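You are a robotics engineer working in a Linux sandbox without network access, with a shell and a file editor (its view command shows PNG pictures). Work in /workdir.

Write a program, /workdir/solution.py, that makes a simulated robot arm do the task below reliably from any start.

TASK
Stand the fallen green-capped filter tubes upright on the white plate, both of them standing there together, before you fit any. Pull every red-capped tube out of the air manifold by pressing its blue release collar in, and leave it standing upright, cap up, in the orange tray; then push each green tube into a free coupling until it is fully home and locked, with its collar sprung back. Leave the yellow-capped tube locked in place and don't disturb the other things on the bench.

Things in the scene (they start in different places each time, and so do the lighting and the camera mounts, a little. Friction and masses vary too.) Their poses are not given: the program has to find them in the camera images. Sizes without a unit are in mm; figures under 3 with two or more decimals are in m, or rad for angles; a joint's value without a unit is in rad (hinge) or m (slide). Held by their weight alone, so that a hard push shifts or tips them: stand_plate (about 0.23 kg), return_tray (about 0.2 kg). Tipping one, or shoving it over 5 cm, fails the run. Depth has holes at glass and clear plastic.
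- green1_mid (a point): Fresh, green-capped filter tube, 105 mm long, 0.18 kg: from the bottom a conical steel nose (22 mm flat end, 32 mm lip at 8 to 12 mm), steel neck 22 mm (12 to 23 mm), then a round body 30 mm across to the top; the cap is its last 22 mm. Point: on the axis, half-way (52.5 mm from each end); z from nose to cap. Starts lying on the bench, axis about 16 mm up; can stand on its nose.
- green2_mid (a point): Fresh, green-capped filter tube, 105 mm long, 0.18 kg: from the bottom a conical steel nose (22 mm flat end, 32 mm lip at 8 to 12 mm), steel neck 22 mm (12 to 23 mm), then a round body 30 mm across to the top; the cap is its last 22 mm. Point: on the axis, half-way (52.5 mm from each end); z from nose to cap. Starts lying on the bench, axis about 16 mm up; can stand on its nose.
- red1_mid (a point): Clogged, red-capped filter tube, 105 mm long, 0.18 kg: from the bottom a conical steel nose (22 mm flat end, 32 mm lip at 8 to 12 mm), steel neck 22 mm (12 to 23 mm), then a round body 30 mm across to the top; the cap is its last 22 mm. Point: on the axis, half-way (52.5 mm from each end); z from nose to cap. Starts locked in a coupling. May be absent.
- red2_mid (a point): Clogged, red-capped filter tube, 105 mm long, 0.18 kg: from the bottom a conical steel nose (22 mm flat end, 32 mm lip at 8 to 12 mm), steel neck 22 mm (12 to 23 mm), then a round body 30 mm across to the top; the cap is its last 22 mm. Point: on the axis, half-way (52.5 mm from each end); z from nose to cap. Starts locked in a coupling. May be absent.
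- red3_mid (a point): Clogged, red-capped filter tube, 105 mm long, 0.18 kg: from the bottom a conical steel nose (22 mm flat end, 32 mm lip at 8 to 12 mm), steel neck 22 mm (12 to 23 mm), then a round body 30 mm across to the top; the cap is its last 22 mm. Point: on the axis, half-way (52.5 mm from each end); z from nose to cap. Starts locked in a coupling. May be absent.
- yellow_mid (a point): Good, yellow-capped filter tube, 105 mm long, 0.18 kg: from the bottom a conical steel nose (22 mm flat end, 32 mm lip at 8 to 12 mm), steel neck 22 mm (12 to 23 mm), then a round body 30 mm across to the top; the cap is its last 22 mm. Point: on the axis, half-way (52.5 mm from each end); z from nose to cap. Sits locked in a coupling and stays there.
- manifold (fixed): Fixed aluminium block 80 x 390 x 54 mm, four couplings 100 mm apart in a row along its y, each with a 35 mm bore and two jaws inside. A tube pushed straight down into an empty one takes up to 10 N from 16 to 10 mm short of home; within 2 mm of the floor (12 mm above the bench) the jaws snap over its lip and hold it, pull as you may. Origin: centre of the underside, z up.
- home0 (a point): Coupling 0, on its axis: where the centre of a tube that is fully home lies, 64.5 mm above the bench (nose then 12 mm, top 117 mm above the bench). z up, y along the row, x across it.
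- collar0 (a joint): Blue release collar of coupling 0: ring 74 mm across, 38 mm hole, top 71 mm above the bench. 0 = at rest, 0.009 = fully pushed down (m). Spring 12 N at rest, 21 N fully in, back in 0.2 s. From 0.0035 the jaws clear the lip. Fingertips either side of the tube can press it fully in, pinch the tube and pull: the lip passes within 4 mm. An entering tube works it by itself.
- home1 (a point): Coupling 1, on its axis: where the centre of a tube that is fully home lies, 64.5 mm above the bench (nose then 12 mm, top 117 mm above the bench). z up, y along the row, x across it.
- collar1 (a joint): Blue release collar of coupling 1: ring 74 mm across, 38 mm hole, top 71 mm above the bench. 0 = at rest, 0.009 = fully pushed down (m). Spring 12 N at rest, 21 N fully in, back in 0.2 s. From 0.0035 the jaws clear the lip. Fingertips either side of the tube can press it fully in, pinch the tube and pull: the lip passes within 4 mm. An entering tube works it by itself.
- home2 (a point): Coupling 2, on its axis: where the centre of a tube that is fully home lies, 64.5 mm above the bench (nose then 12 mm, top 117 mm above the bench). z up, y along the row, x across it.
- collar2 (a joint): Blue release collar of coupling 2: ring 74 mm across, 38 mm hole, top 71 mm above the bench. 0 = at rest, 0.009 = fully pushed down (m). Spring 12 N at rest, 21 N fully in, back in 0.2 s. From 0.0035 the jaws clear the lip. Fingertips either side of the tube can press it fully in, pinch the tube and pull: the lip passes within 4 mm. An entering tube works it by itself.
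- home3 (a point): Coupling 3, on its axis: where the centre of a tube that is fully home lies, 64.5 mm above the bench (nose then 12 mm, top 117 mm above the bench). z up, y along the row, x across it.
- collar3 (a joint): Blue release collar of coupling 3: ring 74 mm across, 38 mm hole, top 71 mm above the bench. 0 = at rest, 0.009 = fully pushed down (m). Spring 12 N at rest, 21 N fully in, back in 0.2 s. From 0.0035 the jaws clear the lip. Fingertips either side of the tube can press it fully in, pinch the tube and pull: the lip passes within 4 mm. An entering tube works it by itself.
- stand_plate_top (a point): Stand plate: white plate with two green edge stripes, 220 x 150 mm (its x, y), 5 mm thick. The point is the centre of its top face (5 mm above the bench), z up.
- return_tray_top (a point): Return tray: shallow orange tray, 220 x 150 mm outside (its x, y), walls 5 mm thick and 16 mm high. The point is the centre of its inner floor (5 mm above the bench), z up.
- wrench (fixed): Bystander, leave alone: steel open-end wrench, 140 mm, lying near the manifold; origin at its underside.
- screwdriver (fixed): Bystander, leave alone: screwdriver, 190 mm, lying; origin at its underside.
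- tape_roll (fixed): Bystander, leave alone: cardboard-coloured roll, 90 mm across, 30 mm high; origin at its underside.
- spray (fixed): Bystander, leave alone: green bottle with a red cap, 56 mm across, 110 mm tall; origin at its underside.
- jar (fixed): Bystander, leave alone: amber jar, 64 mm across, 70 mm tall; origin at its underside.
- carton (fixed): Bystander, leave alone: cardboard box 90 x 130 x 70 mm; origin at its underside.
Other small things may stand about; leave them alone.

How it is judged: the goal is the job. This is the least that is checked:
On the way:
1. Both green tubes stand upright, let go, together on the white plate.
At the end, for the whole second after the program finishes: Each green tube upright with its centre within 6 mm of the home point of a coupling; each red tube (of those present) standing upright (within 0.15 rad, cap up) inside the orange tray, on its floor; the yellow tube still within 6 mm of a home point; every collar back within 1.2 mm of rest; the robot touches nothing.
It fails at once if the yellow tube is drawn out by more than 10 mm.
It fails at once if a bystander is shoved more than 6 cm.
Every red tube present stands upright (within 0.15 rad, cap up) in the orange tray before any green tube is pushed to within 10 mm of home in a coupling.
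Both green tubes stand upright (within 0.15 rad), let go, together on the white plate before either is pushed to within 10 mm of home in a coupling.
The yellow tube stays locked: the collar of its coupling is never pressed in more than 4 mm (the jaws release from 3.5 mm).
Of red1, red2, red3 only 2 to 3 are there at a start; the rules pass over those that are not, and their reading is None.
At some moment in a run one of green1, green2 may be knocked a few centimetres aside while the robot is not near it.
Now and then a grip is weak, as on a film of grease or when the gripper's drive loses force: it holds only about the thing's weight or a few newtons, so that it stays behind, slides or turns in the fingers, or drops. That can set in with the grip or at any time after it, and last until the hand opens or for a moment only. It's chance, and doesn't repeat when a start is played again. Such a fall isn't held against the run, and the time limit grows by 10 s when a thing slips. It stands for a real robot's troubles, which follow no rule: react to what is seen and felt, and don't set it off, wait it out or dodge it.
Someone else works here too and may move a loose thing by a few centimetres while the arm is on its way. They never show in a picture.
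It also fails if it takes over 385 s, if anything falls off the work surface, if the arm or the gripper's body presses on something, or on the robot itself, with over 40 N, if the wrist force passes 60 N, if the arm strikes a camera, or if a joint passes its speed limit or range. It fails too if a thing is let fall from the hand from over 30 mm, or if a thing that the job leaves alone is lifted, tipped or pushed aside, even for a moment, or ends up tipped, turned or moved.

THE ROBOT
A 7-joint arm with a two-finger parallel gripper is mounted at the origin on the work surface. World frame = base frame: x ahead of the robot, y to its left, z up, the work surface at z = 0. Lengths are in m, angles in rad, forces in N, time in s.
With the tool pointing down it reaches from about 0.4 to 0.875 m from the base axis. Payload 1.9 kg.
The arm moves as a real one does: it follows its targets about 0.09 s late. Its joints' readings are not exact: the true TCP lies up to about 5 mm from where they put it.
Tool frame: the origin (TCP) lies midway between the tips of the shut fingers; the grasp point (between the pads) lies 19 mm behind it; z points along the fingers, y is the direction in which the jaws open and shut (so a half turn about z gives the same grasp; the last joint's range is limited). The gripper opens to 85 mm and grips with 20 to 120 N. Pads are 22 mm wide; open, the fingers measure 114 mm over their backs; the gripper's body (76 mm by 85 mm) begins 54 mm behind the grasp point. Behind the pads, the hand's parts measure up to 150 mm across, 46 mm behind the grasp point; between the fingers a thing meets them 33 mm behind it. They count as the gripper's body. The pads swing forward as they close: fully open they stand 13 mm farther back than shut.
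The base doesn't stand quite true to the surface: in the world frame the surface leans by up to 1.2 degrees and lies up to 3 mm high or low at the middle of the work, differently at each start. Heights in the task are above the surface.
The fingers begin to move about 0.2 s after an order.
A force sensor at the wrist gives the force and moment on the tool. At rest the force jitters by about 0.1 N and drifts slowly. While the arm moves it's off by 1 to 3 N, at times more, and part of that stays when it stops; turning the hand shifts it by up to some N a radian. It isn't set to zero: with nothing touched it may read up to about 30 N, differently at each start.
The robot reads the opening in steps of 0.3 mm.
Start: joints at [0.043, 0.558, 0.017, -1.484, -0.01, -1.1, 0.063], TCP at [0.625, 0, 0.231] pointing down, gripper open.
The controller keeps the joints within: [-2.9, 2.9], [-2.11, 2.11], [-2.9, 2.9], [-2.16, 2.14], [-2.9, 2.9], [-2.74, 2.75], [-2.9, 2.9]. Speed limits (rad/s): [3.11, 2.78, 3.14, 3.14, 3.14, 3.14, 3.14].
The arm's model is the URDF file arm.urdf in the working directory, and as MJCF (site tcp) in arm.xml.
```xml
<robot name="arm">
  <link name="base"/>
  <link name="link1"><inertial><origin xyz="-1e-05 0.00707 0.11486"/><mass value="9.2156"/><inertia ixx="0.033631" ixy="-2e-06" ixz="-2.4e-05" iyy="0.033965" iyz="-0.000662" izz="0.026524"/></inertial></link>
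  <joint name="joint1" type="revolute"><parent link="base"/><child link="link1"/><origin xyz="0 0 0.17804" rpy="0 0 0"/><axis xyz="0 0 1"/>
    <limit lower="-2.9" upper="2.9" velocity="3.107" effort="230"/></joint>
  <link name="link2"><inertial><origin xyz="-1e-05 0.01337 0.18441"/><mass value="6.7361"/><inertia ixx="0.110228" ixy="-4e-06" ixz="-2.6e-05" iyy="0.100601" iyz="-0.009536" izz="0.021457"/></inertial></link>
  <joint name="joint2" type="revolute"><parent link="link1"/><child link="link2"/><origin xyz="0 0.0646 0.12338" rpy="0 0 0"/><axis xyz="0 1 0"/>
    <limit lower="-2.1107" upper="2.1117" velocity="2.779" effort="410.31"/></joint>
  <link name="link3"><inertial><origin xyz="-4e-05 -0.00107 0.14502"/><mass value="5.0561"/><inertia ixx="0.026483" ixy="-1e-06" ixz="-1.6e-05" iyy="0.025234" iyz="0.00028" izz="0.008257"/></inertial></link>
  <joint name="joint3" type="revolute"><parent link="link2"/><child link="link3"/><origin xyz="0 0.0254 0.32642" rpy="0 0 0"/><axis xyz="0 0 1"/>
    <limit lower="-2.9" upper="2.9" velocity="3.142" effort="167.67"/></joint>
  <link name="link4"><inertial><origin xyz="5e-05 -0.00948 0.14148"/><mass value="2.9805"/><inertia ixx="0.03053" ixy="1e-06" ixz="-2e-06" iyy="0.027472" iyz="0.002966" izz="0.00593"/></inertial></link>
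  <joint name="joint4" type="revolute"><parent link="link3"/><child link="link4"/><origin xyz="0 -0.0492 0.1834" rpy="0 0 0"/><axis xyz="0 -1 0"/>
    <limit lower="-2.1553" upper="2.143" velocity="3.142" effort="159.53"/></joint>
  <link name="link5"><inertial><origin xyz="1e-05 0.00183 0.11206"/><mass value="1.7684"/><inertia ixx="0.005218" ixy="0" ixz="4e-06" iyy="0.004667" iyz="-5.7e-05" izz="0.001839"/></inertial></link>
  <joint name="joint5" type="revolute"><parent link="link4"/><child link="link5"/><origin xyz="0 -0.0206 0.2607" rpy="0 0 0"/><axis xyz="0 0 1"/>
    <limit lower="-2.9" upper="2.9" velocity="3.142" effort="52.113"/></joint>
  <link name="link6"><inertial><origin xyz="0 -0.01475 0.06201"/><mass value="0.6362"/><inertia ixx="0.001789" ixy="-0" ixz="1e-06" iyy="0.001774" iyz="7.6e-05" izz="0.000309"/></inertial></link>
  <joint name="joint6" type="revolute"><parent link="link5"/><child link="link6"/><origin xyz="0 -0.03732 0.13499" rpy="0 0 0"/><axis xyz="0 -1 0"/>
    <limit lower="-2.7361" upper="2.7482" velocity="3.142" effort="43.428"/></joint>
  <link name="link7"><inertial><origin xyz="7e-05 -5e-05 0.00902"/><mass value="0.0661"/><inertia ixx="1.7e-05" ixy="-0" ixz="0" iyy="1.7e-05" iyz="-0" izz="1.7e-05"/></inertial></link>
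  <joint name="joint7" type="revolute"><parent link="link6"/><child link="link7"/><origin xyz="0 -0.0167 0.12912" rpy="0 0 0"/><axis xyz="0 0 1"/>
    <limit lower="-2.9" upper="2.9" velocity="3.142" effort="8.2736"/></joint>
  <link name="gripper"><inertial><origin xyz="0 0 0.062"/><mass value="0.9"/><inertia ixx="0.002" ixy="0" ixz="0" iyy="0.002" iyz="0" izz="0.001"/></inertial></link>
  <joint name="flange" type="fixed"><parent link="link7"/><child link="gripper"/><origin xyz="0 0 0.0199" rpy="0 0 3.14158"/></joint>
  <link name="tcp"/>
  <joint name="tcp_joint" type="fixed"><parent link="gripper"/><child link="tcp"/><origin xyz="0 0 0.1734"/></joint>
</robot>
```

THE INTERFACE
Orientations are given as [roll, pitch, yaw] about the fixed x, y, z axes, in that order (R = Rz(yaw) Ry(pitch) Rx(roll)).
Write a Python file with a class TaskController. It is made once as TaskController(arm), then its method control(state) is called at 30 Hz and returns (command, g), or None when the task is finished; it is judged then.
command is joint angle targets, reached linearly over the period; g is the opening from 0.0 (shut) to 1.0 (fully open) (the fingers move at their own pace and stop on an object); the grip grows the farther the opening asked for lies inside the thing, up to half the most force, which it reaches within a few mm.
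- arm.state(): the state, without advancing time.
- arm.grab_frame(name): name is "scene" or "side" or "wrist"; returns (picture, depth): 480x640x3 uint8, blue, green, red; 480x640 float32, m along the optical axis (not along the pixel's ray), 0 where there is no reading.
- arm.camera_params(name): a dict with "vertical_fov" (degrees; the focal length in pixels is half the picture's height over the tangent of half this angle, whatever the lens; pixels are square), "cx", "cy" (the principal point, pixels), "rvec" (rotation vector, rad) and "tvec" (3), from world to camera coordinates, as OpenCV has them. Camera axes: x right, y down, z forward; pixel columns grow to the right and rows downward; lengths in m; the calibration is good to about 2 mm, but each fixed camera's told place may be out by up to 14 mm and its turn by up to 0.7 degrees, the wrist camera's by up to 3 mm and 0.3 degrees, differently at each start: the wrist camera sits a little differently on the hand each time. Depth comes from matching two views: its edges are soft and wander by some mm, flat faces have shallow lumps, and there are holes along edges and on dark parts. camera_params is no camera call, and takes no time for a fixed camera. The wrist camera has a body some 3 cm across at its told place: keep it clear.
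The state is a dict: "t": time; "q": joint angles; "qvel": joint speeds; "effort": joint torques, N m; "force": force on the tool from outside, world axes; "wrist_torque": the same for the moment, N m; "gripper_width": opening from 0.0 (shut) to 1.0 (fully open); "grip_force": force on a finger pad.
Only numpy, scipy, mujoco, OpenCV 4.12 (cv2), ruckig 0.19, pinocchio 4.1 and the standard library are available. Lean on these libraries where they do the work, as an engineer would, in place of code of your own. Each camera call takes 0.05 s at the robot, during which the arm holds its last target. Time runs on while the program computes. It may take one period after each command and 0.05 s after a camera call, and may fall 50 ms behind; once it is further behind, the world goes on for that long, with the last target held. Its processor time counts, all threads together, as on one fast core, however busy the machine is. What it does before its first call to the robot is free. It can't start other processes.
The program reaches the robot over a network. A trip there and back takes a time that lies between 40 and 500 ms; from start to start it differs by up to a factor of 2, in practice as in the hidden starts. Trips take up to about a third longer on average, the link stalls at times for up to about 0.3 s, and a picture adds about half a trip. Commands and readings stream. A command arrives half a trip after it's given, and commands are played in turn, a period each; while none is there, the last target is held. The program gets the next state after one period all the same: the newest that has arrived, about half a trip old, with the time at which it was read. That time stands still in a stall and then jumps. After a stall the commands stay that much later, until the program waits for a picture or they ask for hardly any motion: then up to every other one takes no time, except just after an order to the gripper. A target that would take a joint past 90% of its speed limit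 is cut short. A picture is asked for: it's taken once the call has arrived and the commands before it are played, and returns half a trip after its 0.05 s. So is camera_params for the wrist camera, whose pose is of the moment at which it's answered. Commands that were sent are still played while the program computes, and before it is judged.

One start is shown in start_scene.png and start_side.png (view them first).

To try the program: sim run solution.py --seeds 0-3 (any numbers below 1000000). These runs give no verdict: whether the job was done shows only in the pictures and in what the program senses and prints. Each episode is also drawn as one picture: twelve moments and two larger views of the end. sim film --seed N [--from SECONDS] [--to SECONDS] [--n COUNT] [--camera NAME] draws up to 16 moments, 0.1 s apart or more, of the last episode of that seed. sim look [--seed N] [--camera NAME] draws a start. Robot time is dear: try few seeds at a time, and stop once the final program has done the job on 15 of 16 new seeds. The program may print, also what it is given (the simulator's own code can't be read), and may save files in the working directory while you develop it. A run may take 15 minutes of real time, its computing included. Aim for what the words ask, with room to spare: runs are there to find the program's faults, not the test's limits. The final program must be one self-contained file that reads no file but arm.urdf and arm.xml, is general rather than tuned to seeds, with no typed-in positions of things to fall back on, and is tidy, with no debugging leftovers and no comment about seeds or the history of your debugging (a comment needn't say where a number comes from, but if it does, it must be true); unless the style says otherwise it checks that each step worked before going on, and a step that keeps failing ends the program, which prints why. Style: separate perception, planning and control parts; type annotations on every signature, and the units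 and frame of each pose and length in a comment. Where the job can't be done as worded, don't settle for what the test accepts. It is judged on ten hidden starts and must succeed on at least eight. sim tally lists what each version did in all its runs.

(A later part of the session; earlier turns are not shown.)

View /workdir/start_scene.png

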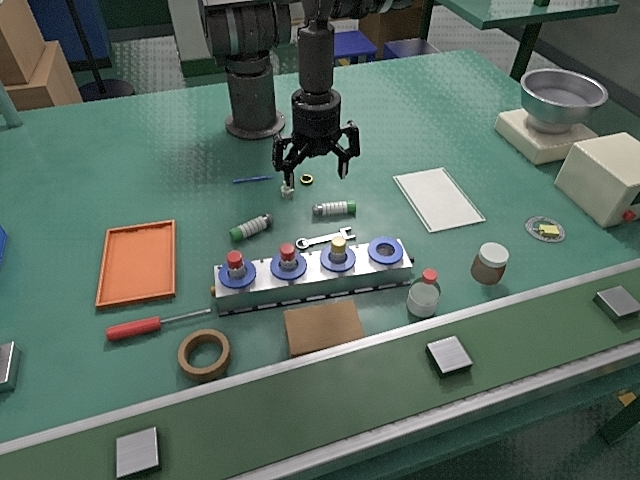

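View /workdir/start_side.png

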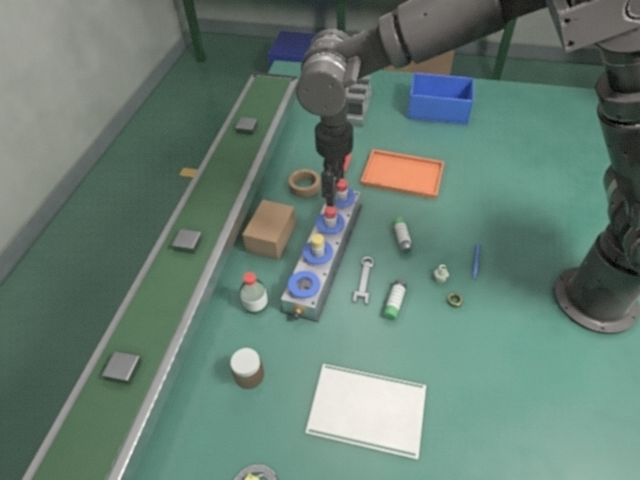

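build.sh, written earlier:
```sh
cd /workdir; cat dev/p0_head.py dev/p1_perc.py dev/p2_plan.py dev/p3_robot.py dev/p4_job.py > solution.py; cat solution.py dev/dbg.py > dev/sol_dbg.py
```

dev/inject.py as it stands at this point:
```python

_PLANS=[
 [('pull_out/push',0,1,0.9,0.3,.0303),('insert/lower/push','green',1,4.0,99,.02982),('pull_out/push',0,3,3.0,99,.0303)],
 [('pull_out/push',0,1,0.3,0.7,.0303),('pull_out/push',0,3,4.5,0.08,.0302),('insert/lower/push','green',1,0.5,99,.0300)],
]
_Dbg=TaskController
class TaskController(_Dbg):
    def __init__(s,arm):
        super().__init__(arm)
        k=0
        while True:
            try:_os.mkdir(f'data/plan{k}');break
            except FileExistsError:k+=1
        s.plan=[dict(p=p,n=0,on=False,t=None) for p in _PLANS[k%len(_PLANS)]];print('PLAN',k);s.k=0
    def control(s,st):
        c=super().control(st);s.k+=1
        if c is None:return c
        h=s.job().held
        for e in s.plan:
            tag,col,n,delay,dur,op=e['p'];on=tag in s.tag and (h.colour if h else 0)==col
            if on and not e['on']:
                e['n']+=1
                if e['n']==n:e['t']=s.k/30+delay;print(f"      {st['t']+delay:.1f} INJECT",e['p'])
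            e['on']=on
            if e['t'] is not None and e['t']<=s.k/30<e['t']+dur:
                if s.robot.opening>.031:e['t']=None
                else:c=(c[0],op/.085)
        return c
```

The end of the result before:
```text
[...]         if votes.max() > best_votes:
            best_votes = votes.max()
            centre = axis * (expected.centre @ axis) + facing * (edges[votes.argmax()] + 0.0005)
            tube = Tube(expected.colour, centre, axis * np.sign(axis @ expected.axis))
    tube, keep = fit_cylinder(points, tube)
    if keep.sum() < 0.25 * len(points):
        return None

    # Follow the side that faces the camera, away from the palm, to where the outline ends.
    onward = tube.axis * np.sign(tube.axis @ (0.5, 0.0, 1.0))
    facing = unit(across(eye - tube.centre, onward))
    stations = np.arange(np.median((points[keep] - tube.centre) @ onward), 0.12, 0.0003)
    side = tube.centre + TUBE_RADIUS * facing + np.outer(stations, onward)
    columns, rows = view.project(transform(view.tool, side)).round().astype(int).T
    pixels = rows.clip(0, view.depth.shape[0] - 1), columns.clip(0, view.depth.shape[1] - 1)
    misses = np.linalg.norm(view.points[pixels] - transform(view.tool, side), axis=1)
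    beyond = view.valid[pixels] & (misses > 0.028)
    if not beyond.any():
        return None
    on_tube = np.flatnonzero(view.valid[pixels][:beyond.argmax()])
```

```bash
cd /workdir && sed -i "s#pull_out/push#pull_out/_push#g; s#insert/lower/push#insert/lower/_push#g" dev/inject.py && rm -rf data/plan* && sh dev/build.sh && cat dev/sol_dbg.py dev/inject.py > dev/sol_inj.py && sim run dev/sol_inj.py --seeds 24-25 2>&1 | tail -120
```

```bash
cd /workdir && sed -n 560,1090p solution.py
```

```bash
cd /workdir && sed -n 1090,1400p solution.py
```

```bash
cd /workdir && sed -n 1400,1640p solution.py
```

```text
seed 24: ran (226.46 s, 4.61 s of it while the program computed)
  peaks (forces smoothed over 0.04 s; joint_speed as a share of its limit): {'wrist_N': 44.03, 'joint_speed': 0.53}; upsets: ['green1 was moved 35 mm at 6.8 s', 'green1 knocked at 28.8 s']
  printed:
    DIR data/r227161563_19470
    PLAN 1
      3.7 s  0 of 2 green tubes stand on the plate
          21.0 contact at 0.2 grip 13
     24.6 s  1 of 2 green tubes stand on the plate
     24.6 s  trouble: no room to grasp the green tube
     26.8 s  the couplings hold ['yellow', 'red', 'red', 'red']
     41.5 s  1 of 2 green tubes stand on the plate
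          55.7 contact at 1.2 grip 16
     60.2 s  1 of 2 green tubes stand on the plate
          77.3 contact at 6.4 grip 15
     81.1 s  2 of 2 green tubes stand on the plate
     84.2 s  0 of 3 red tubes stand on the tray
          91.7 INJECT ('pull_out/_push', 0, 1, 0.3, 0.7, 0.0303)
     95.5 s  trouble: the red tube does not come free
     97.8 s  0 of 3 red tubes stand on the tray
          122.1 contact at 3.2 grip 23
    125.6 s  1 of 3 red tubes stand on the tray
          137.1 INJECT ('pull_out/_push', 0, 3, 4.5, 0.08, 0.0302)
          148.7 contact at -2.6 grip 21
    152.2 s  2 of 3 red tubes stand on the tray
          175.3 contact at 1.5 grip 23
    178.8 s  3 of 3 red tubes stand on the tray
    181.9 s  2 of 2 green tubes stand on the plate
          192.9 INJECT ('insert/lower/_push', 'green', 1, 0.5, 99, 0.03)
          196.2 contact at 18.4 grip 9
    199.2 s  green tube 0.1 mm short of home, collar -0.1 mm in
    201.4 s  1 of 1 green tubes stand on the plate
          220.0 contact at 56.6 grip 23
    222.8 s  green tube 0.2 mm short of home, collar 0.0 mm in
    225.0 s  3 of 3 red tubes stand on the tray
    225.0 s  done: red tubes in the tray, green tubes locked
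    delay 0.3819699999999892 mount [ 0.0724  0.0155 -0.1439]
seed 25: ran (212.63 s, 4.67 s of it while the program computed)
  peaks (forces smoothed over 0.04 s; joint_speed as a share of its limit): {'wrist_N': 26.99, 'joint_speed': 0.53}
  printed:
    DIR data/r227161561_19471
    PLAN 0
      3.3 s  0 of 2 green tubes stand on the plate
          16.7 contact at 0.6 grip 16
     20.2 s  1 of 2 green tubes stand on the plate
          37.4 contact at 1.8 grip 15
     41.1 s  2 of 2 green tubes stand on the plate
     43.0 s  the couplings hold ['red', 'red', 'yellow', 'red']
     57.8 s  0 of 3 red tubes stand on the tray
          65.7 INJECT ('pull_out/_push', 0, 1, 0.9, 0.3, 0.0303)
          80.0 contact at 1.5 grip 23
     83.4 s  1 of 3 red tubes stand on the tray
          105.1 contact at 0.8 grip 23
    108.5 s  2 of 3 red tubes stand on the tray
          118.6 INJECT ('pull_out/_push', 0, 3, 3.0, 99, 0.0303)
    125.6 s  trouble: the red tube slipped out of the hand
    128.0 s  2 of 3 red tubes stand on the tray
          161.0 contact at -1.0 grip 23
    164.3 s  3 of 3 red tubes stand on the tray
    167.2 s  2 of 2 green tubes stand on the plate
          181.1 INJECT ('insert/lower/_push', 'green', 1, 4.0, 99, 0.02982)
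          184.4 contact at 61.0 grip 8
    187.2 s  green tube 0.5 mm short of home, collar -0.3 mm in
    189.0 s  1 of 1 green tubes stand on the plate
          206.1 contact at 57.8 grip 24
    208.8 s  green tube 0.7 mm short of home, collar -0.4 mm in
    211.2 s  3 of 3 red tubes stand on the tray
    211.2 s  done: red tubes in the tray, green tubes locked
    delay 0.3244699999999979 mount [ 0.0764  0.0153 -0.1435]
seed 24 drawn, picture: /workdir/pics/film_29_24.png
seed 25 drawn, picture: /workdir/pics/film_29_25.png
2 run
```

```text
    on_tube = np.flatnonzero(view.valid[pixels][:beyond.argmax()])
    last = (on_tube.max(initial=0) + beyond.argmax()) // 2  # the middle of any hole at the edge
    sight = side[last] - eye
    slope = (sight @ onward) / -(sight @ facing)  # along the axis for each metre towards it
    rims = ([(0.0, 0.011), (0.0, -0.011), (0.008, LIP_RADIUS)] if onward @ tube.axis < 0
            else [(0.0, TUBE_RADIUS), (0.0, -TUBE_RADIUS)])  # m: back from the end, radius
    end = stations[last] + min(back + (TUBE_RADIUS - radius) * slope for back, radius in rims)
    centre = tube.centre + (end - TUBE_LENGTH / 2) * onward
    if np.linalg.norm(centre - (0, 0, -0.015)) > TUBE_LENGTH / 2 + 0.015:
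        return None
    return Tube(tube.colour, centre * (1, 0, 1), unit(tube.axis * (1, 0, 1)))


def calibrate_mount(mount: Array, views: list[View], collars: list[Array]) -> Array:
    """The wrist camera's pose in the tool frame, corrected from its told value, mount.

    The views differ by turns of the last joint; collars holds one collar's centre as measured in
    each (m, world). With the right mount the views agree on that point and on the bench's normal.
    """
    def corrected(change: Array) -> Array:
        """The mount after a shift (m) and a turn (rad), both in the tool frame."""
        pose = shifted(mount, change[:3])
        pose[:3, :3] = Rotation.from_rotvec(change[3:]).as_matrix() @ mount[:3, :3]
        return pose

    def misfit(change: Array) -> Array:
        """Disagreements, and the change itself, in units of their expected size."""
        moves = [view.correction(corrected(change)) for view in views]
        ups = np.array([move[:3, :3] @ view.bench.up for move, view in zip(moves, views)])
        points = np.array([transform(move, collar) for move, collar in zip(moves, collars)])
        return np.concatenate([change[:3] / 0.003, change[3:] / 0.005,
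                               (ups - ups.mean(axis=0)).ravel() / 0.001,
                               (points - points.mean(axis=0)).ravel() / 0.0003])

    return corrected(least_squares(misfit, np.zeros(6), x_scale=0.001).x)


class HeightMap:
    """The height (m) of whatever was last seen over each square of the bench."""

    CELL = 0.003  # m
    CORNER = np.array([-0.3, -1.05])  # m, world x and y
    SHAPE = (500, 700)

    def __init__(self) -> None:
        self.heights = np.zeros(self.SHAPE, np.float32)

    def cells(self, points: Array) -> tuple[Array, Array]:
        """The rows and columns under world points (m)."""
        index = ((points[..., :2] - self.CORNER) / self.CELL).astype(int)
        return index[..., 0].clip(0, self.SHAPE[0] - 1), index[..., 1].clip(0, self.SHAPE[1] - 1)

    def update(self, view: View, held: Tube | None = None) -> None:
        """Enter what a picture shows, except the robot and a held tube (tool frame)."""
        usable = view.smooth & (np.abs(view.heights - 0.09) < 0.11)
        if view.tool is not None:  # a grazing look would wipe out the tops of things
            sights = view.points - view.camera[:3, 3]
            usable &= -sights[..., 2] > 0.6 * np.linalg.norm(sights, axis=2)
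        points, heights = view.points[usable], view.heights[usable]
        if view.tool is not None:
            local = transform(np.linalg.inv(view.tool), points)
            outside = local[:, 2] > 0.012
            if held is not None:
                offsets = local - held.centre
                outside &= ((np.linalg.norm(across(offsets, held.axis), axis=1) > 0.03)
                            | (np.abs(offsets @ held.axis) > TUBE_LENGTH / 2 + 0.01))
            points, heights = points[outside], heights[outside]
        seen = np.full(self.SHAPE, -1.0, np.float32)
        np.maximum.at(seen, self.cells(points), np.where(heights < 0.003, 0, heights).astype(np.float32))
        self.heights = np.where(seen < 0, self.heights, seen)

    def footprint(self, tube: Tube, radius: float) -> Array:
        """The squares within radius (m) of a tube's axis (world frame)."""
        rows, columns = self.cells(np.array([tube.nose, tube.top]))
        ends = [(int(column), int(row)) for row, column in zip(rows, columns)]
        return cv2.line(np.zeros(self.SHAPE, np.uint8), *ends, 1, round(2 * radius / self.CELL)) > 0

    def without(self, tube: Tube, bench: Bench) -> HeightMap:
        """A copy of the map with a tube (world frame) taken off whatever it rests on."""
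        ends = bench.height(np.array([tube.nose, tube.top]))
        support = max(0.0, ends.min() - (0.0 if tube.upright else LIP_RADIUS))
        taken = self.footprint(tube, LIP_RADIUS + 0.007) & (self.heights < ends.max() + 0.021)
        copy = HeightMap()
        copy.heights = np.where(taken, np.minimum(self.heights, np.float32(support)), self.heights)
        return copy

    def mark(self, tube: Tube, radius: float, height: float) -> None:
        """Set the height (m) of the squares within radius (m) of a tube's axis (world frame)."""
        self.heights[self.footprint(tube, radius)] = height

    def widened(self, margin: float) -> Array:
        """The heights (m) with every thing grown sideways by margin (m)."""
        size = 2 * round(margin / self.CELL) + 1
        return cv2.dilate(self.heights, cv2.getStructuringElement(cv2.MORPH_ELLIPSE, (size, size)))


# ======================================================================================
# PLANNING
# ======================================================================================

GRIP_WIDTH = 2 * TUBE_RADIUS  # m, between the pads with a tube in them
GRIP_OPENING = 0.022  # m, asked of the fingers to grip a tube
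CLEAR_OPENING = 0.058  # m, to reach round a tube or let it go
PAD_HALF_WIDTH = 0.011  # m
TOP_GRIP_DEPTH = 0.036  # m, from a standing tube's top down to the TCP
ROUTE_GAP = 0.018  # m, kept above everything on the way
LOOK_HEIGHT = 0.33  # m, of the TCP: the whole plate or tray is in the wrist picture
HOVER = 0.050  # m, from a held tube down to where it will rest, for the last look


class Kinematics:
    """The arm's model. Joint 3 stays at zero, so that each tool pose has one posture."""

    FREE = [0, 1, 3, 4, 5, 6]

    def __init__(self) -> None:
        self.model = pin.buildModelFromUrdf("arm.urdf")
        self.data = self.model.createData()
        self.tcp = self.model.getFrameId("tcp")
        self.lower = self.model.lowerPositionLimit + 0.025  # rad
        self.upper = self.model.upperPositionLimit - 0.025  # rad
        self.lower[5], self.upper[5] = -2.15, -0.2  # camera off the forearm; wrist not straight

    def tool_pose(self, joints: Array) -> Array:
        """The tool's world pose at these joint angles (rad)."""
        pin.framesForwardKinematics(self.model, self.data, joints)
        return self.data.oMf[self.tcp].homogeneous.copy()

    def jacobian(self, joints: Array) -> Array:
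        """The TCP's shift (m) and turn (rad), world axes, for each radian of each joint."""
        return pin.computeFrameJacobian(self.model, self.data, joints, self.tcp, pin.LOCAL_WORLD_ALIGNED)

    def solve(self, pose: Array, start: Array | None = None) -> Array | None:
        """Joint angles (rad) for a world pose of the tool, near start if that is given."""
        if start is None:
            wrist = transform(pose, np.array([0.0, 0.0, -0.32]))
            joints = np.array([np.arctan2(wrist[1], wrist[0]), 0.6, 0, -1.5, 0, -1.1, 0])
            turn = self.tool_pose(joints)[:3, :3].T @ pose[:3, :3]
            joints[6] = np.arctan2(turn[1, 0] - turn[0, 1], turn[0, 0] + turn[1, 1])
        else:
            joints = start.copy()
        for _ in range(40):
            now = self.tool_pose(joints)
            error = np.append(pose[:3, 3] - now[:3, 3], pin.log3(pose[:3, :3] @ now[:3, :3].T))
            if np.linalg.norm(error) < 1e-6:
                if start is None:
                    joints[6] = (joints[6] + np.pi) % (2 * np.pi) - np.pi
                return joints if np.all((joints > self.lower) & (joints < self.upper)) else None
            jacobian = self.jacobian(joints)[:, self.FREE]
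            step = np.linalg.solve(jacobian.T @ jacobian + 1e-6 * np.eye(6), jacobian.T @ error)
            joints[self.FREE] += step * min(1.0, 0.4 / np.abs(step).max())
        return None

    def line(self, start: Array, goal: Array) -> Array | None:
        """The joint path (rad) that takes the tool straight to a world pose."""
        first = self.tool_pose(start)
        shift, turn = goal[:3, 3] - first[:3, 3], pin.log3(goal[:3, :3] @ first[:3, :3].T)
        count = 2 + int(np.linalg.norm(shift) / 0.008 + np.linalg.norm(turn) / 0.05)
        path = [start]
        for share in np.linspace(0, 1, count)[1:]:
            pose = shifted(first, share * shift)
            pose[:3, :3] = pin.exp3(share * turn) @ first[:3, :3]
            path.append(self.solve(pose, path[-1]))
            if path[-1] is None:
                return None
        return np.array(path)

    def time_path(self, path: Array, speed: float) -> list[Array]:
        """Joint targets (rad), one a period, along a path at up to a TCP speed (m/s)."""
        positions = np.array([self.tool_pose(joints)[:3, 3] for joints in path])
        joint_speeds = np.array([1.0, 1.0, 1.0, 1.0, 1.3, 1.3, 1.7])  # rad/s
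        durations = np.maximum(np.linalg.norm(np.diff(positions, axis=0), axis=1) / speed,
                               np.max(np.abs(np.diff(path, axis=0)) / joint_speeds, axis=1))
        stations = np.append(0.0, np.cumsum(durations + 1e-9))  # s, at full speed
        limits = ruckig.InputParameter(1)
        limits.target_position = [stations[-1]]
        limits.max_velocity, limits.max_acceleration, limits.max_jerk = [1.0], [3.5], [25.0]
        profile = ruckig.Trajectory(1)
        ruckig.Ruckig(1).calculate(limits, profile)
        times = np.arange(PERIOD, profile.duration + PERIOD, PERIOD).clip(max=profile.duration)
        reached = [profile.at_time(time)[0][0] for time in times]
        return list(np.column_stack([np.interp(reached, stations, column) for column in path.T]))


def pad_setback(opening: float) -> float:
    """How far (m) the fingertips stand behind the TCP at an opening (m), as the pads swing."""
    link, pivot = 0.0575, 0.0057  # m: the finger's link, and half the opening where it stands straight
    return float(np.sqrt(link**2 - pivot**2) - np.sqrt(link**2 - (opening / 2 - pivot) ** 2))


def box_points(low: Iterable[float], high: Iterable[float], step: float) -> Array:
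    """Points (m) on the surface of a box between two corners (m), about step (m) apart."""
    lines = [np.linspace(a, b, 2 + int(abs(b - a) / step)) for a, b in zip(low, high)]
    grid = np.stack(np.meshgrid(*lines, indexing="ij"), axis=-1)
    inside = np.zeros(grid.shape[:3], bool)
    inside[1:-1, 1:-1, 1:-1] = True
    return grid[~inside]


@functools.cache
def finger_points(opening: float) -> Array:
    """The outside (m, tool frame) of both fingers and their links at an opening (m)."""
    inner, tip = opening / 2, -pad_setback(opening)
    knuckle = box_points((-0.014, inner, tip - 0.044), (0.014, inner + 0.033, tip - 0.058), 0.006)
    elbow = np.array([0.0, 0.069 - inner - 0.033, -0.090 - tip + 0.044])  # from knuckle to elbow
    finger = np.vstack([
        box_points((-PAD_HALF_WIDTH, inner, tip), (PAD_HALF_WIDTH, inner + 0.008, tip - 0.038), 0.004),
        box_points((-0.008, inner + 0.008, tip - 0.010), (0.008, inner + 0.015, tip - 0.034), 0.005),
        box_points((-0.014, inner, tip - 0.036), (0.014, inner + 0.020, tip - 0.044), 0.006),
        box_points((-0.020, inner - 0.004, tip - 0.040), (0.020, inner + 0.014, -0.075), 0.009),
        *(knuckle[::step] + share * elbow for share, step in ((0.0, 1), (0.33, 3), (0.67, 3), (1.0, 3)))])
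    return np.vstack([finger, finger * (1, -1, 1)])


def body_points(camera: Array) -> Array:
    """The outside (m, tool frame) of the gripper's body, the wrist, and the camera at its place (m)."""
    return np.vstack([box_points((-0.038, -0.043, -0.073), (0.038, 0.043, -0.175), 0.012),
                      box_points((-0.048, -0.048, -0.175), (0.048, 0.048, -0.260), 0.025),
                      box_points((-0.085, -0.085, -0.260), (0.085, 0.085, -0.380), 0.035),
                      box_points(camera - 0.022, camera + 0.022, 0.015)])


def tube_points(tube: Tube) -> Array:
    """The outside (m) of a box round a tube, in the tube's frame of reference."""
    half = np.array([0.012, 0.012, TUBE_LENGTH / 2])
    frame = make_pose(tube.centre, tube.axis, np.eye(3)[np.argmin(np.abs(tube.axis))])
    return transform(frame, box_points(-half, half, 0.01))


@dataclass(frozen=True)
class Grasp:
    """How to take hold of a tube."""

    pose: Array  # tool, world frame
    opening: float  # m, on the way in
    before: Array  # tool, world frame: backed off along the fingers, for the last look


class Planner:
    """Chooses grasps, places and routes that keep clear of everything on a height map."""

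    def __init__(self, kinematics: Kinematics, heights: HeightMap, bench: Bench, camera: Array) -> None:
        """camera: the wrist camera's place (m, tool frame)."""
        self.kinematics, self.map, self.bench = kinematics, heights, bench
        self.close, self.roomy, self.wide = (heights.widened(margin) for margin in (0.003, 0.009, 0.015))
        self.body = body_points(camera)

    def gap(self, points: Array, heights: Array) -> float:
        """The least height (m) of world points (m) above a map's heights."""
        return float(np.min(self.bench.height(points) - heights[self.map.cells(points)]))

    def hand_fits(self, pose: Array, openings: Iterable[float], tight: bool = False) -> bool:
        """Whether the hand is free at a world pose with each of the openings (m).

        tight: with the small margins that only a calibrated camera allows.
        """
        fingers = transform(pose, np.vstack([finger_points(opening) for opening in openings]))
        body = transform(pose, self.body)
        if tight:
            return self.gap(fingers, self.close) > 0.0018 and self.gap(body, self.roomy) > 0.005
        return self.gap(fingers, self.roomy) > 0.0035 and self.gap(body, self.wide) > 0.008

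    def headroom(self, tube: Tube) -> float:
        """The height (m) of a carried tube (world frame) above the things beneath and beside it."""
        return self.gap(tube_points(tube), self.wide)

    def pointing_down(self, point: Array, height: float) -> Array:
        """The tool's world pose at a height (m) over a world point (m), camera ahead."""
        return make_pose(self.bench.at_height(point, height), -self.bench.up, heading(0.0))

    def look_pose(self, point: Array) -> Array:
        """A world pose of the tool from which a world point (m) and its surroundings are in view."""
        distance = np.linalg.norm(point[:2])
        return self.pointing_down(point * np.clip(distance, 0.34, 0.76) / distance, LOOK_HEIGHT)

    def route(self, start: Array, goal: Array, held: Tube | None, via: Array | None = None) -> Array:
        """A joint path (rad) to a world pose, arching as high as it must; held: tool frame.

        via: a world pose of the tool to swing by on the way.
        """
        end = self.kinematics.solve(goal)
        if end is None:
            raise NoRoute("a pose is out of reach")
        parts = [self.body, finger_points(FULL_OPENING if held is None else GRIP_WIDTH)]
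        points = np.vstack(parts + ([] if held is None else [tube_points(held)]))
        first = self.kinematics.tool_pose(start)
        ends = [(pose[:3, 3], self.gap(transform(pose, points), self.wide)) for pose in (first, goal)]
        corners = [(first, start)] + ([] if via is None else [(via, start)]) + [(goal, end)]
        level = min(first[2, 3], goal[2, 3])
        for rise in np.arange(0.0, max(0.02, 0.42 - level), 0.02):
            raised = [self.kinematics.solve(shifted(pose, (0, 0, max(0.0, level + rise - pose[2, 3]))), near)
                      for pose, near in corners]
            if any(joints is None for joints in raised):
                continue
            controls = np.array([start, *raised, end])
            knots = np.r_[0, 0, np.linspace(0, 1, len(controls) - 1), 1, 1]
            path = BSpline(knots, controls, 2)(np.linspace(0, 1, 81))
            poses = np.array([self.kinematics.tool_pose(joints) for joints in path[::2]])
            wanted = np.min([gap - 0.004 + 0.3 * np.linalg.norm(poses[:, :3, 3] - point, axis=1)
                             for point, gap in ends], axis=0).clip(max=ROUTE_GAP)  # less near a tight end
            if all(self.gap(transform(pose, points), self.wide) > gap for pose, gap in zip(poses, wanted)):
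                return path
        raise NoRoute("no free route")

    def grasp(self, tube: Tube, calibrated: bool) -> Grasp | None:
        """The best free and reachable grasp on a tube (world frame) that is off the map."""
        for tight in (False, True) if calibrated else (False,):
            for pose in self._top_grasps(tube) if tube.upright else self._side_grasps(tube, tight):
                backed = [shifted(pose, -distance * pose[:3, 2]) for distance in (0.02, 0.04, 0.065)]
                opening = next((opening for opening in (CLEAR_OPENING, 0.044, 0.038)[:2 + tight]
                                if self.hand_fits(pose, (opening, (opening + GRIP_WIDTH) / 2, GRIP_WIDTH), tight)
                                and all(self.hand_fits(step, (opening,), tight) for step in backed)), None)
                steps = (pose, backed[-1], shifted(pose, HOVER * self.bench.up))
                if opening is not None and all(self.kinematics.solve(step) is not None for step in steps):
                    return Grasp(pose, opening, backed[-1])
        return None

    def _top_grasps(self, tube: Tube) -> Iterator[Array]:
        """Tool poses (world) straight down over a standing tube."""
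        for turn in (0.0, 0.5, -0.5, 1.0, -1.0, 1.5, -1.5, 2.0, -2.0):  # rad
            yield make_pose(tube.top - TOP_GRIP_DEPTH * tube.axis, -tube.axis, heading(turn))

    def _side_grasps(self, tube: Tube, tight: bool) -> Iterator[Array]:
        """Tool poses (world) across a fallen tube.

        The hand leans towards the cap, so that it still points downwards once the tube is upright.
        Where things are in the way or the base is too near, it may grip less deeply, roll about the
        tube, or lean the other way; the tube may then have to be laid down somewhere better.
        """
        # How far (m) the pad's corner reaches past the tube's axis, and the roll (degrees).
        deep = [(0.011, 0), (0.009, 0)] + tight * [(0.008, 8), (0.008, -8)]
        shallow = tight * [(0.0045, 0), (0.0055, 14), (0.0055, -14), (0.0035, 20), (0.0035, -20)]
        # The lean (degrees), and the places (m, from the middle) that keep the tube off the palm.
        anywhere = (0.0, 0.012, -0.012, 0.024)
        forwards = [(40, anywhere), (30, anywhere), (50, (0.014, 0.026)), (62, (0.016, 0.028))]
        backwards = [(0, anywhere), (-25, anywhere), (-42, (0.0, -0.012)), (-60, (-0.016,))]
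        for (depth, roll), (degrees, stations) in itertools.chain.from_iterable(
                itertools.product(reaches, leans) for reaches in (deep, shallow) for leans in (forwards, backwards)):
            above = pin.exp3(np.radians(roll) * tube.axis) @ unit(across(self.bench.up, tube.axis))
            lean = np.radians(degrees)
            forward = -np.cos(lean) * above - np.sin(lean) * tube.axis
            beyond = (depth - PAD_HALF_WIDTH * abs(np.sin(lean))) / np.cos(lean) + pad_setback(GRIP_WIDTH)
            if beyond > -0.008:
                camera_sides = (-1, 1) if degrees >= 0 else (1, -1)  # on top of the hand first
                for side, station in itertools.product(camera_sides, stations):
                    point = tube.centre + station * tube.axis + beyond * forward
                    yield make_pose(point, forward, side * tube.axis)

    def holding_pose(self, held: Tube, goal: Tube, jaws: Array) -> Array:
        """The tool's world pose that puts a held tube (tool frame) at goal, jaws along a vector."""
        in_hand = make_pose(held.centre, held.axis, np.array([0.0, 1.0, 0.0]))
        return make_pose(goal.centre, goal.axis, jaws) @ np.linalg.inv(in_hand)

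    def can_release(self, pose: Array) -> bool:
        """Whether the hand can come down to a world pose, open there and back off."""
        above, away = shifted(pose, HOVER * self.bench.up), shifted(pose, -0.075 * pose[:3, 2])
        return (self.hand_fits(pose, (GRIP_WIDTH, CLEAR_OPENING))
                and self.hand_fits(away, (CLEAR_OPENING,))
                and all(self.kinematics.solve(step) is not None for step in (pose, above, away)))

    def room_at(self, point: Array, floor: float) -> float:
        """The distance (m) from a world point (m) to the nearest thing well above floor (m)."""
        row, column = self.map.cells(point)
        window = self.map.heights[row - 35:row + 36, column - 35:column + 36]
        distances = np.linalg.norm(np.argwhere(window > floor + 0.02) - 35, axis=1)
        return float(distances.min(initial=35) * self.map.CELL)

    def standing_place(self, held: Tube, stand: Stand, start: Array) -> tuple[Tube, Array] | None:
        """Where on a stand to leave a held tube (tool frame), and the tool's world pose for it."""
        offsets = [(0.058, 0), (-0.058, 0), (0, 0)]  # m, along and sideways
        offsets += list(itertools.product((0.06, -0.06, 0.03, -0.03, 0), (0.03, -0.03)))
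        for along, sideways in offsets:
            spot = stand.centre + along * stand.along + sideways * stand.sideways
            goal = Tube(held.colour, spot + self.bench.up * TUBE_LENGTH / 2, self.bench.up)
            if self.room_at(spot, STAND_HEIGHT) < 0.036:
                continue
            options = []
            for yaw in np.arange(16) * np.pi / 8:
                pose = self.holding_pose(held, goal, heading(yaw))
                joints = self.kinematics.solve(pose)
                if joints is not None:
                    travel = np.linalg.norm((joints - start) * (1, 1, 1, 1, 1, 1, 0.5))
                    options.append((travel + 2 * max(0.0, joints[5] + 0.7), pose))
            for _, pose in sorted(options, key=lambda option: option[0]):
                if self.can_release(pose):
                    return goal, pose
        return None

    def lying_place(self, held: Tube) -> tuple[Tube, Array] | None:
        """Where to lay a held tube (tool frame) so that it is easy to stand up, and the tool's pose."""
        spots = [self.bench.at_height(radius * heading(bearing), 0.0)
                 for bearing in (0.0, 0.2, -0.2, 0.3, -0.3, 1.1, -1.1) for radius in (0.48, 0.52, 0.45)]
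        for room, spot, end, side in itertools.product((0.055, 0.03), spots, (1, -1), (1, -1)):
            axis = end * unit(np.cross(self.bench.up, spot))
            goal = Tube(held.colour, spot + LIP_RADIUS * self.bench.up, axis)
            pose = self.holding_pose(held, goal, side * np.cross(self.bench.up, axis))
            flat = self.map.heights[self.map.footprint(goal, room)].max() < 0.004
            if flat and pose[2, 2] < -0.35 and self.can_release(shifted(pose, 0.002 * self.bench.up)):
                return goal, pose
        return None


# ======================================================================================
# CONTROL
# ======================================================================================

FAST, CARRYING, CAREFUL = 0.40, 0.25, 0.07  # TCP speeds, m/s

# While the hand is in contact, a joint that reverses sticks until its target has moved this far (rad).
JOINT_SLACK = np.array([0.0, 0.0070, 0.0, 0.0105, 0.0, 0.0055, 0.0])
SLACK_FADE = (0.008, 0.022)  # m of travel, over which that allowance is withdrawn
WRIST = [4, 5]  # the joints that give way to a sideways force
GIVE_THRESHOLD = 2.5  # N
GIVE_RATE = 0.0012  # rad for each N m about a wrist joint, in each delay


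class Robot:
    """Basic actions of arm, gripper and cameras."""

    def __init__(self, arm: Any, kinematics: Kinematics) -> None:
        self.arm, self.kinematics = arm, kinematics
        self.state: dict[str, Any] = arm.state()
        self.joints = np.array(self.state["q"])  # rad, as last commanded
        self.opening = FULL_OPENING  # m, as last commanded
        self.last_held_at = np.zeros(3)  # m, world: the TCP when a tube was last in the grip
        self.round_trips: list[float] = []  # s, of the network, as timed at each picture
        self.lens = arm.camera_params("wrist")
        self.mount = np.linalg.inv(self.sensed_pose) @ self.camera_pose(self.lens)  # tool frame

    @staticmethod
    def camera_pose(lens: dict[str, Any]) -> Array:
        """A camera's world pose from its parameters."""
        pose = np.eye(4)
        pose[:3, :3] = Rotation.from_rotvec(np.ravel(lens["rvec"])).as_matrix()
        pose[:3, 3] = np.ravel(lens["tvec"])
        return np.linalg.inv(pose)

    @property
    def pose(self) -> Array:
        """The tool's world pose as last commanded."""
        return self.kinematics.tool_pose(self.joints)

    @property
    def sensed_pose(self) -> Array:
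        """The tool's world pose in the newest state."""
        return self.kinematics.tool_pose(np.array(self.state["q"]))

    @property
    def width(self) -> float:
        """The opening (m) in the newest state."""
        return self.state["gripper_width"] * FULL_OPENING

    @property
    def holding(self) -> bool:
        """Whether the fingers were told to grip and have stopped on something as thick as a tube."""
        return self.opening < GRIP_WIDTH and self.width > GRIP_OPENING + 0.002

    @property
    def delay(self) -> float:
        """The time (s) from a command to the state that shows its effect."""
        return 1.15 * float(np.clip(np.median(self.round_trips), 0.15, 0.5)) + 0.12

    def send(self, joints: Array) -> Steps[None]:
        """Command joint angles (rad) for one period."""
        self.joints = joints
        yield joints, self.opening / FULL_OPENING
        if self.holding:
            self.last_held_at = self.sensed_pose[:3, 3]

    def wait(self, seconds: float, until: Callable[[], bool] = lambda: False) -> Steps[bool]:
        """Hold still for a time (s), or until a condition is met; whether it was."""
        for _ in range(round(seconds / PERIOD)):
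            if until():
                return True
            yield from self.send(self.joints)
        return until()

    def settle(self) -> Steps[None]:
        """Wait until the state shows the arm at rest at its target."""
        yield from self.wait(self.delay)
        yield from self.wait(0.5, lambda: np.abs(self.state["qvel"]).max() < 0.01)

    def feel(self) -> Steps[Array]:
        """The force (N, world axes, not zeroed) once the arm is at rest."""
        yield from self.settle()
        samples = []
        for _ in range(4):
            yield from self.send(self.joints)
            samples.append(self.state["force"])
        return np.mean(samples, axis=0)

    def follow(self, path: Array, speed: float) -> Steps[None]:
        """Play a joint path (rad) at up to a TCP speed (m/s)."""
        for joints in self.kinematics.time_path(path, speed):
            yield from self.send(joints)

    def move_straight(self, pose: Array, speed: float) -> Steps[None]:
        """Take the tool along a line to a world pose, at up to speed (m/s)."""
        path = self.kinematics.line(self.joints, pose)
        if path is None:
            raise StepFailed("a straight move is out of reach")
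        yield from self.follow(path, speed)

    def push(self, start: Array, direction: Array, legs: list[tuple[float, float]], limit: float,
             zero: Array, reversing: bool = False) -> Steps[float | None]:
        """Feel along a line from a world pose, the wrist giving way sideways, until something resists.

        direction: unit vector, world. legs: pairs of a distance from start (m) and the overshoot
        (m) that the network's delay may cause on the way there, which sets the speed. limit: the
        resistance (N) to stop at. zero: the force reading (N, world) with nothing touched.
        reversing: the hand is in contact and came the opposite way.
        Returns the distance (m) at which the limit was met, or None if it was not.
        """
        joints = self.joints
        travel = float((self.pose[:3, 3] - start[:3, 3]) @ direction)
        jacobian = self.kinematics.jacobian(joints)
        senses = np.sign(np.linalg.pinv(jacobian * (JOINT_SLACK > 0))[:, :3] @ direction)
        slack = reversing * JOINT_SLACK * senses  # rad
        give, stamp, began = np.zeros(7), None, self.state["t"]
        for distance, overshoot in [*legs, (legs[-1][0], 0.0)]:
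            lingering = 0.0 if overshoot else self.delay  # s, for the last readings to come in
            while travel < distance or lingering > 0:
                force = self.state["force"] - zero
                reached = float((self.sensed_pose[:3, 3] - start[:3, 3]) @ direction)
                if -force @ direction > limit:
                    return reached
                if self.state["t"] != stamp:  # stand still while the link stalls
                    stamp = self.state["t"]
                    travel = min(distance, travel + overshoot / self.delay * PERIOD)
                    lingering -= PERIOD
                    sideways = across(force, direction)
```

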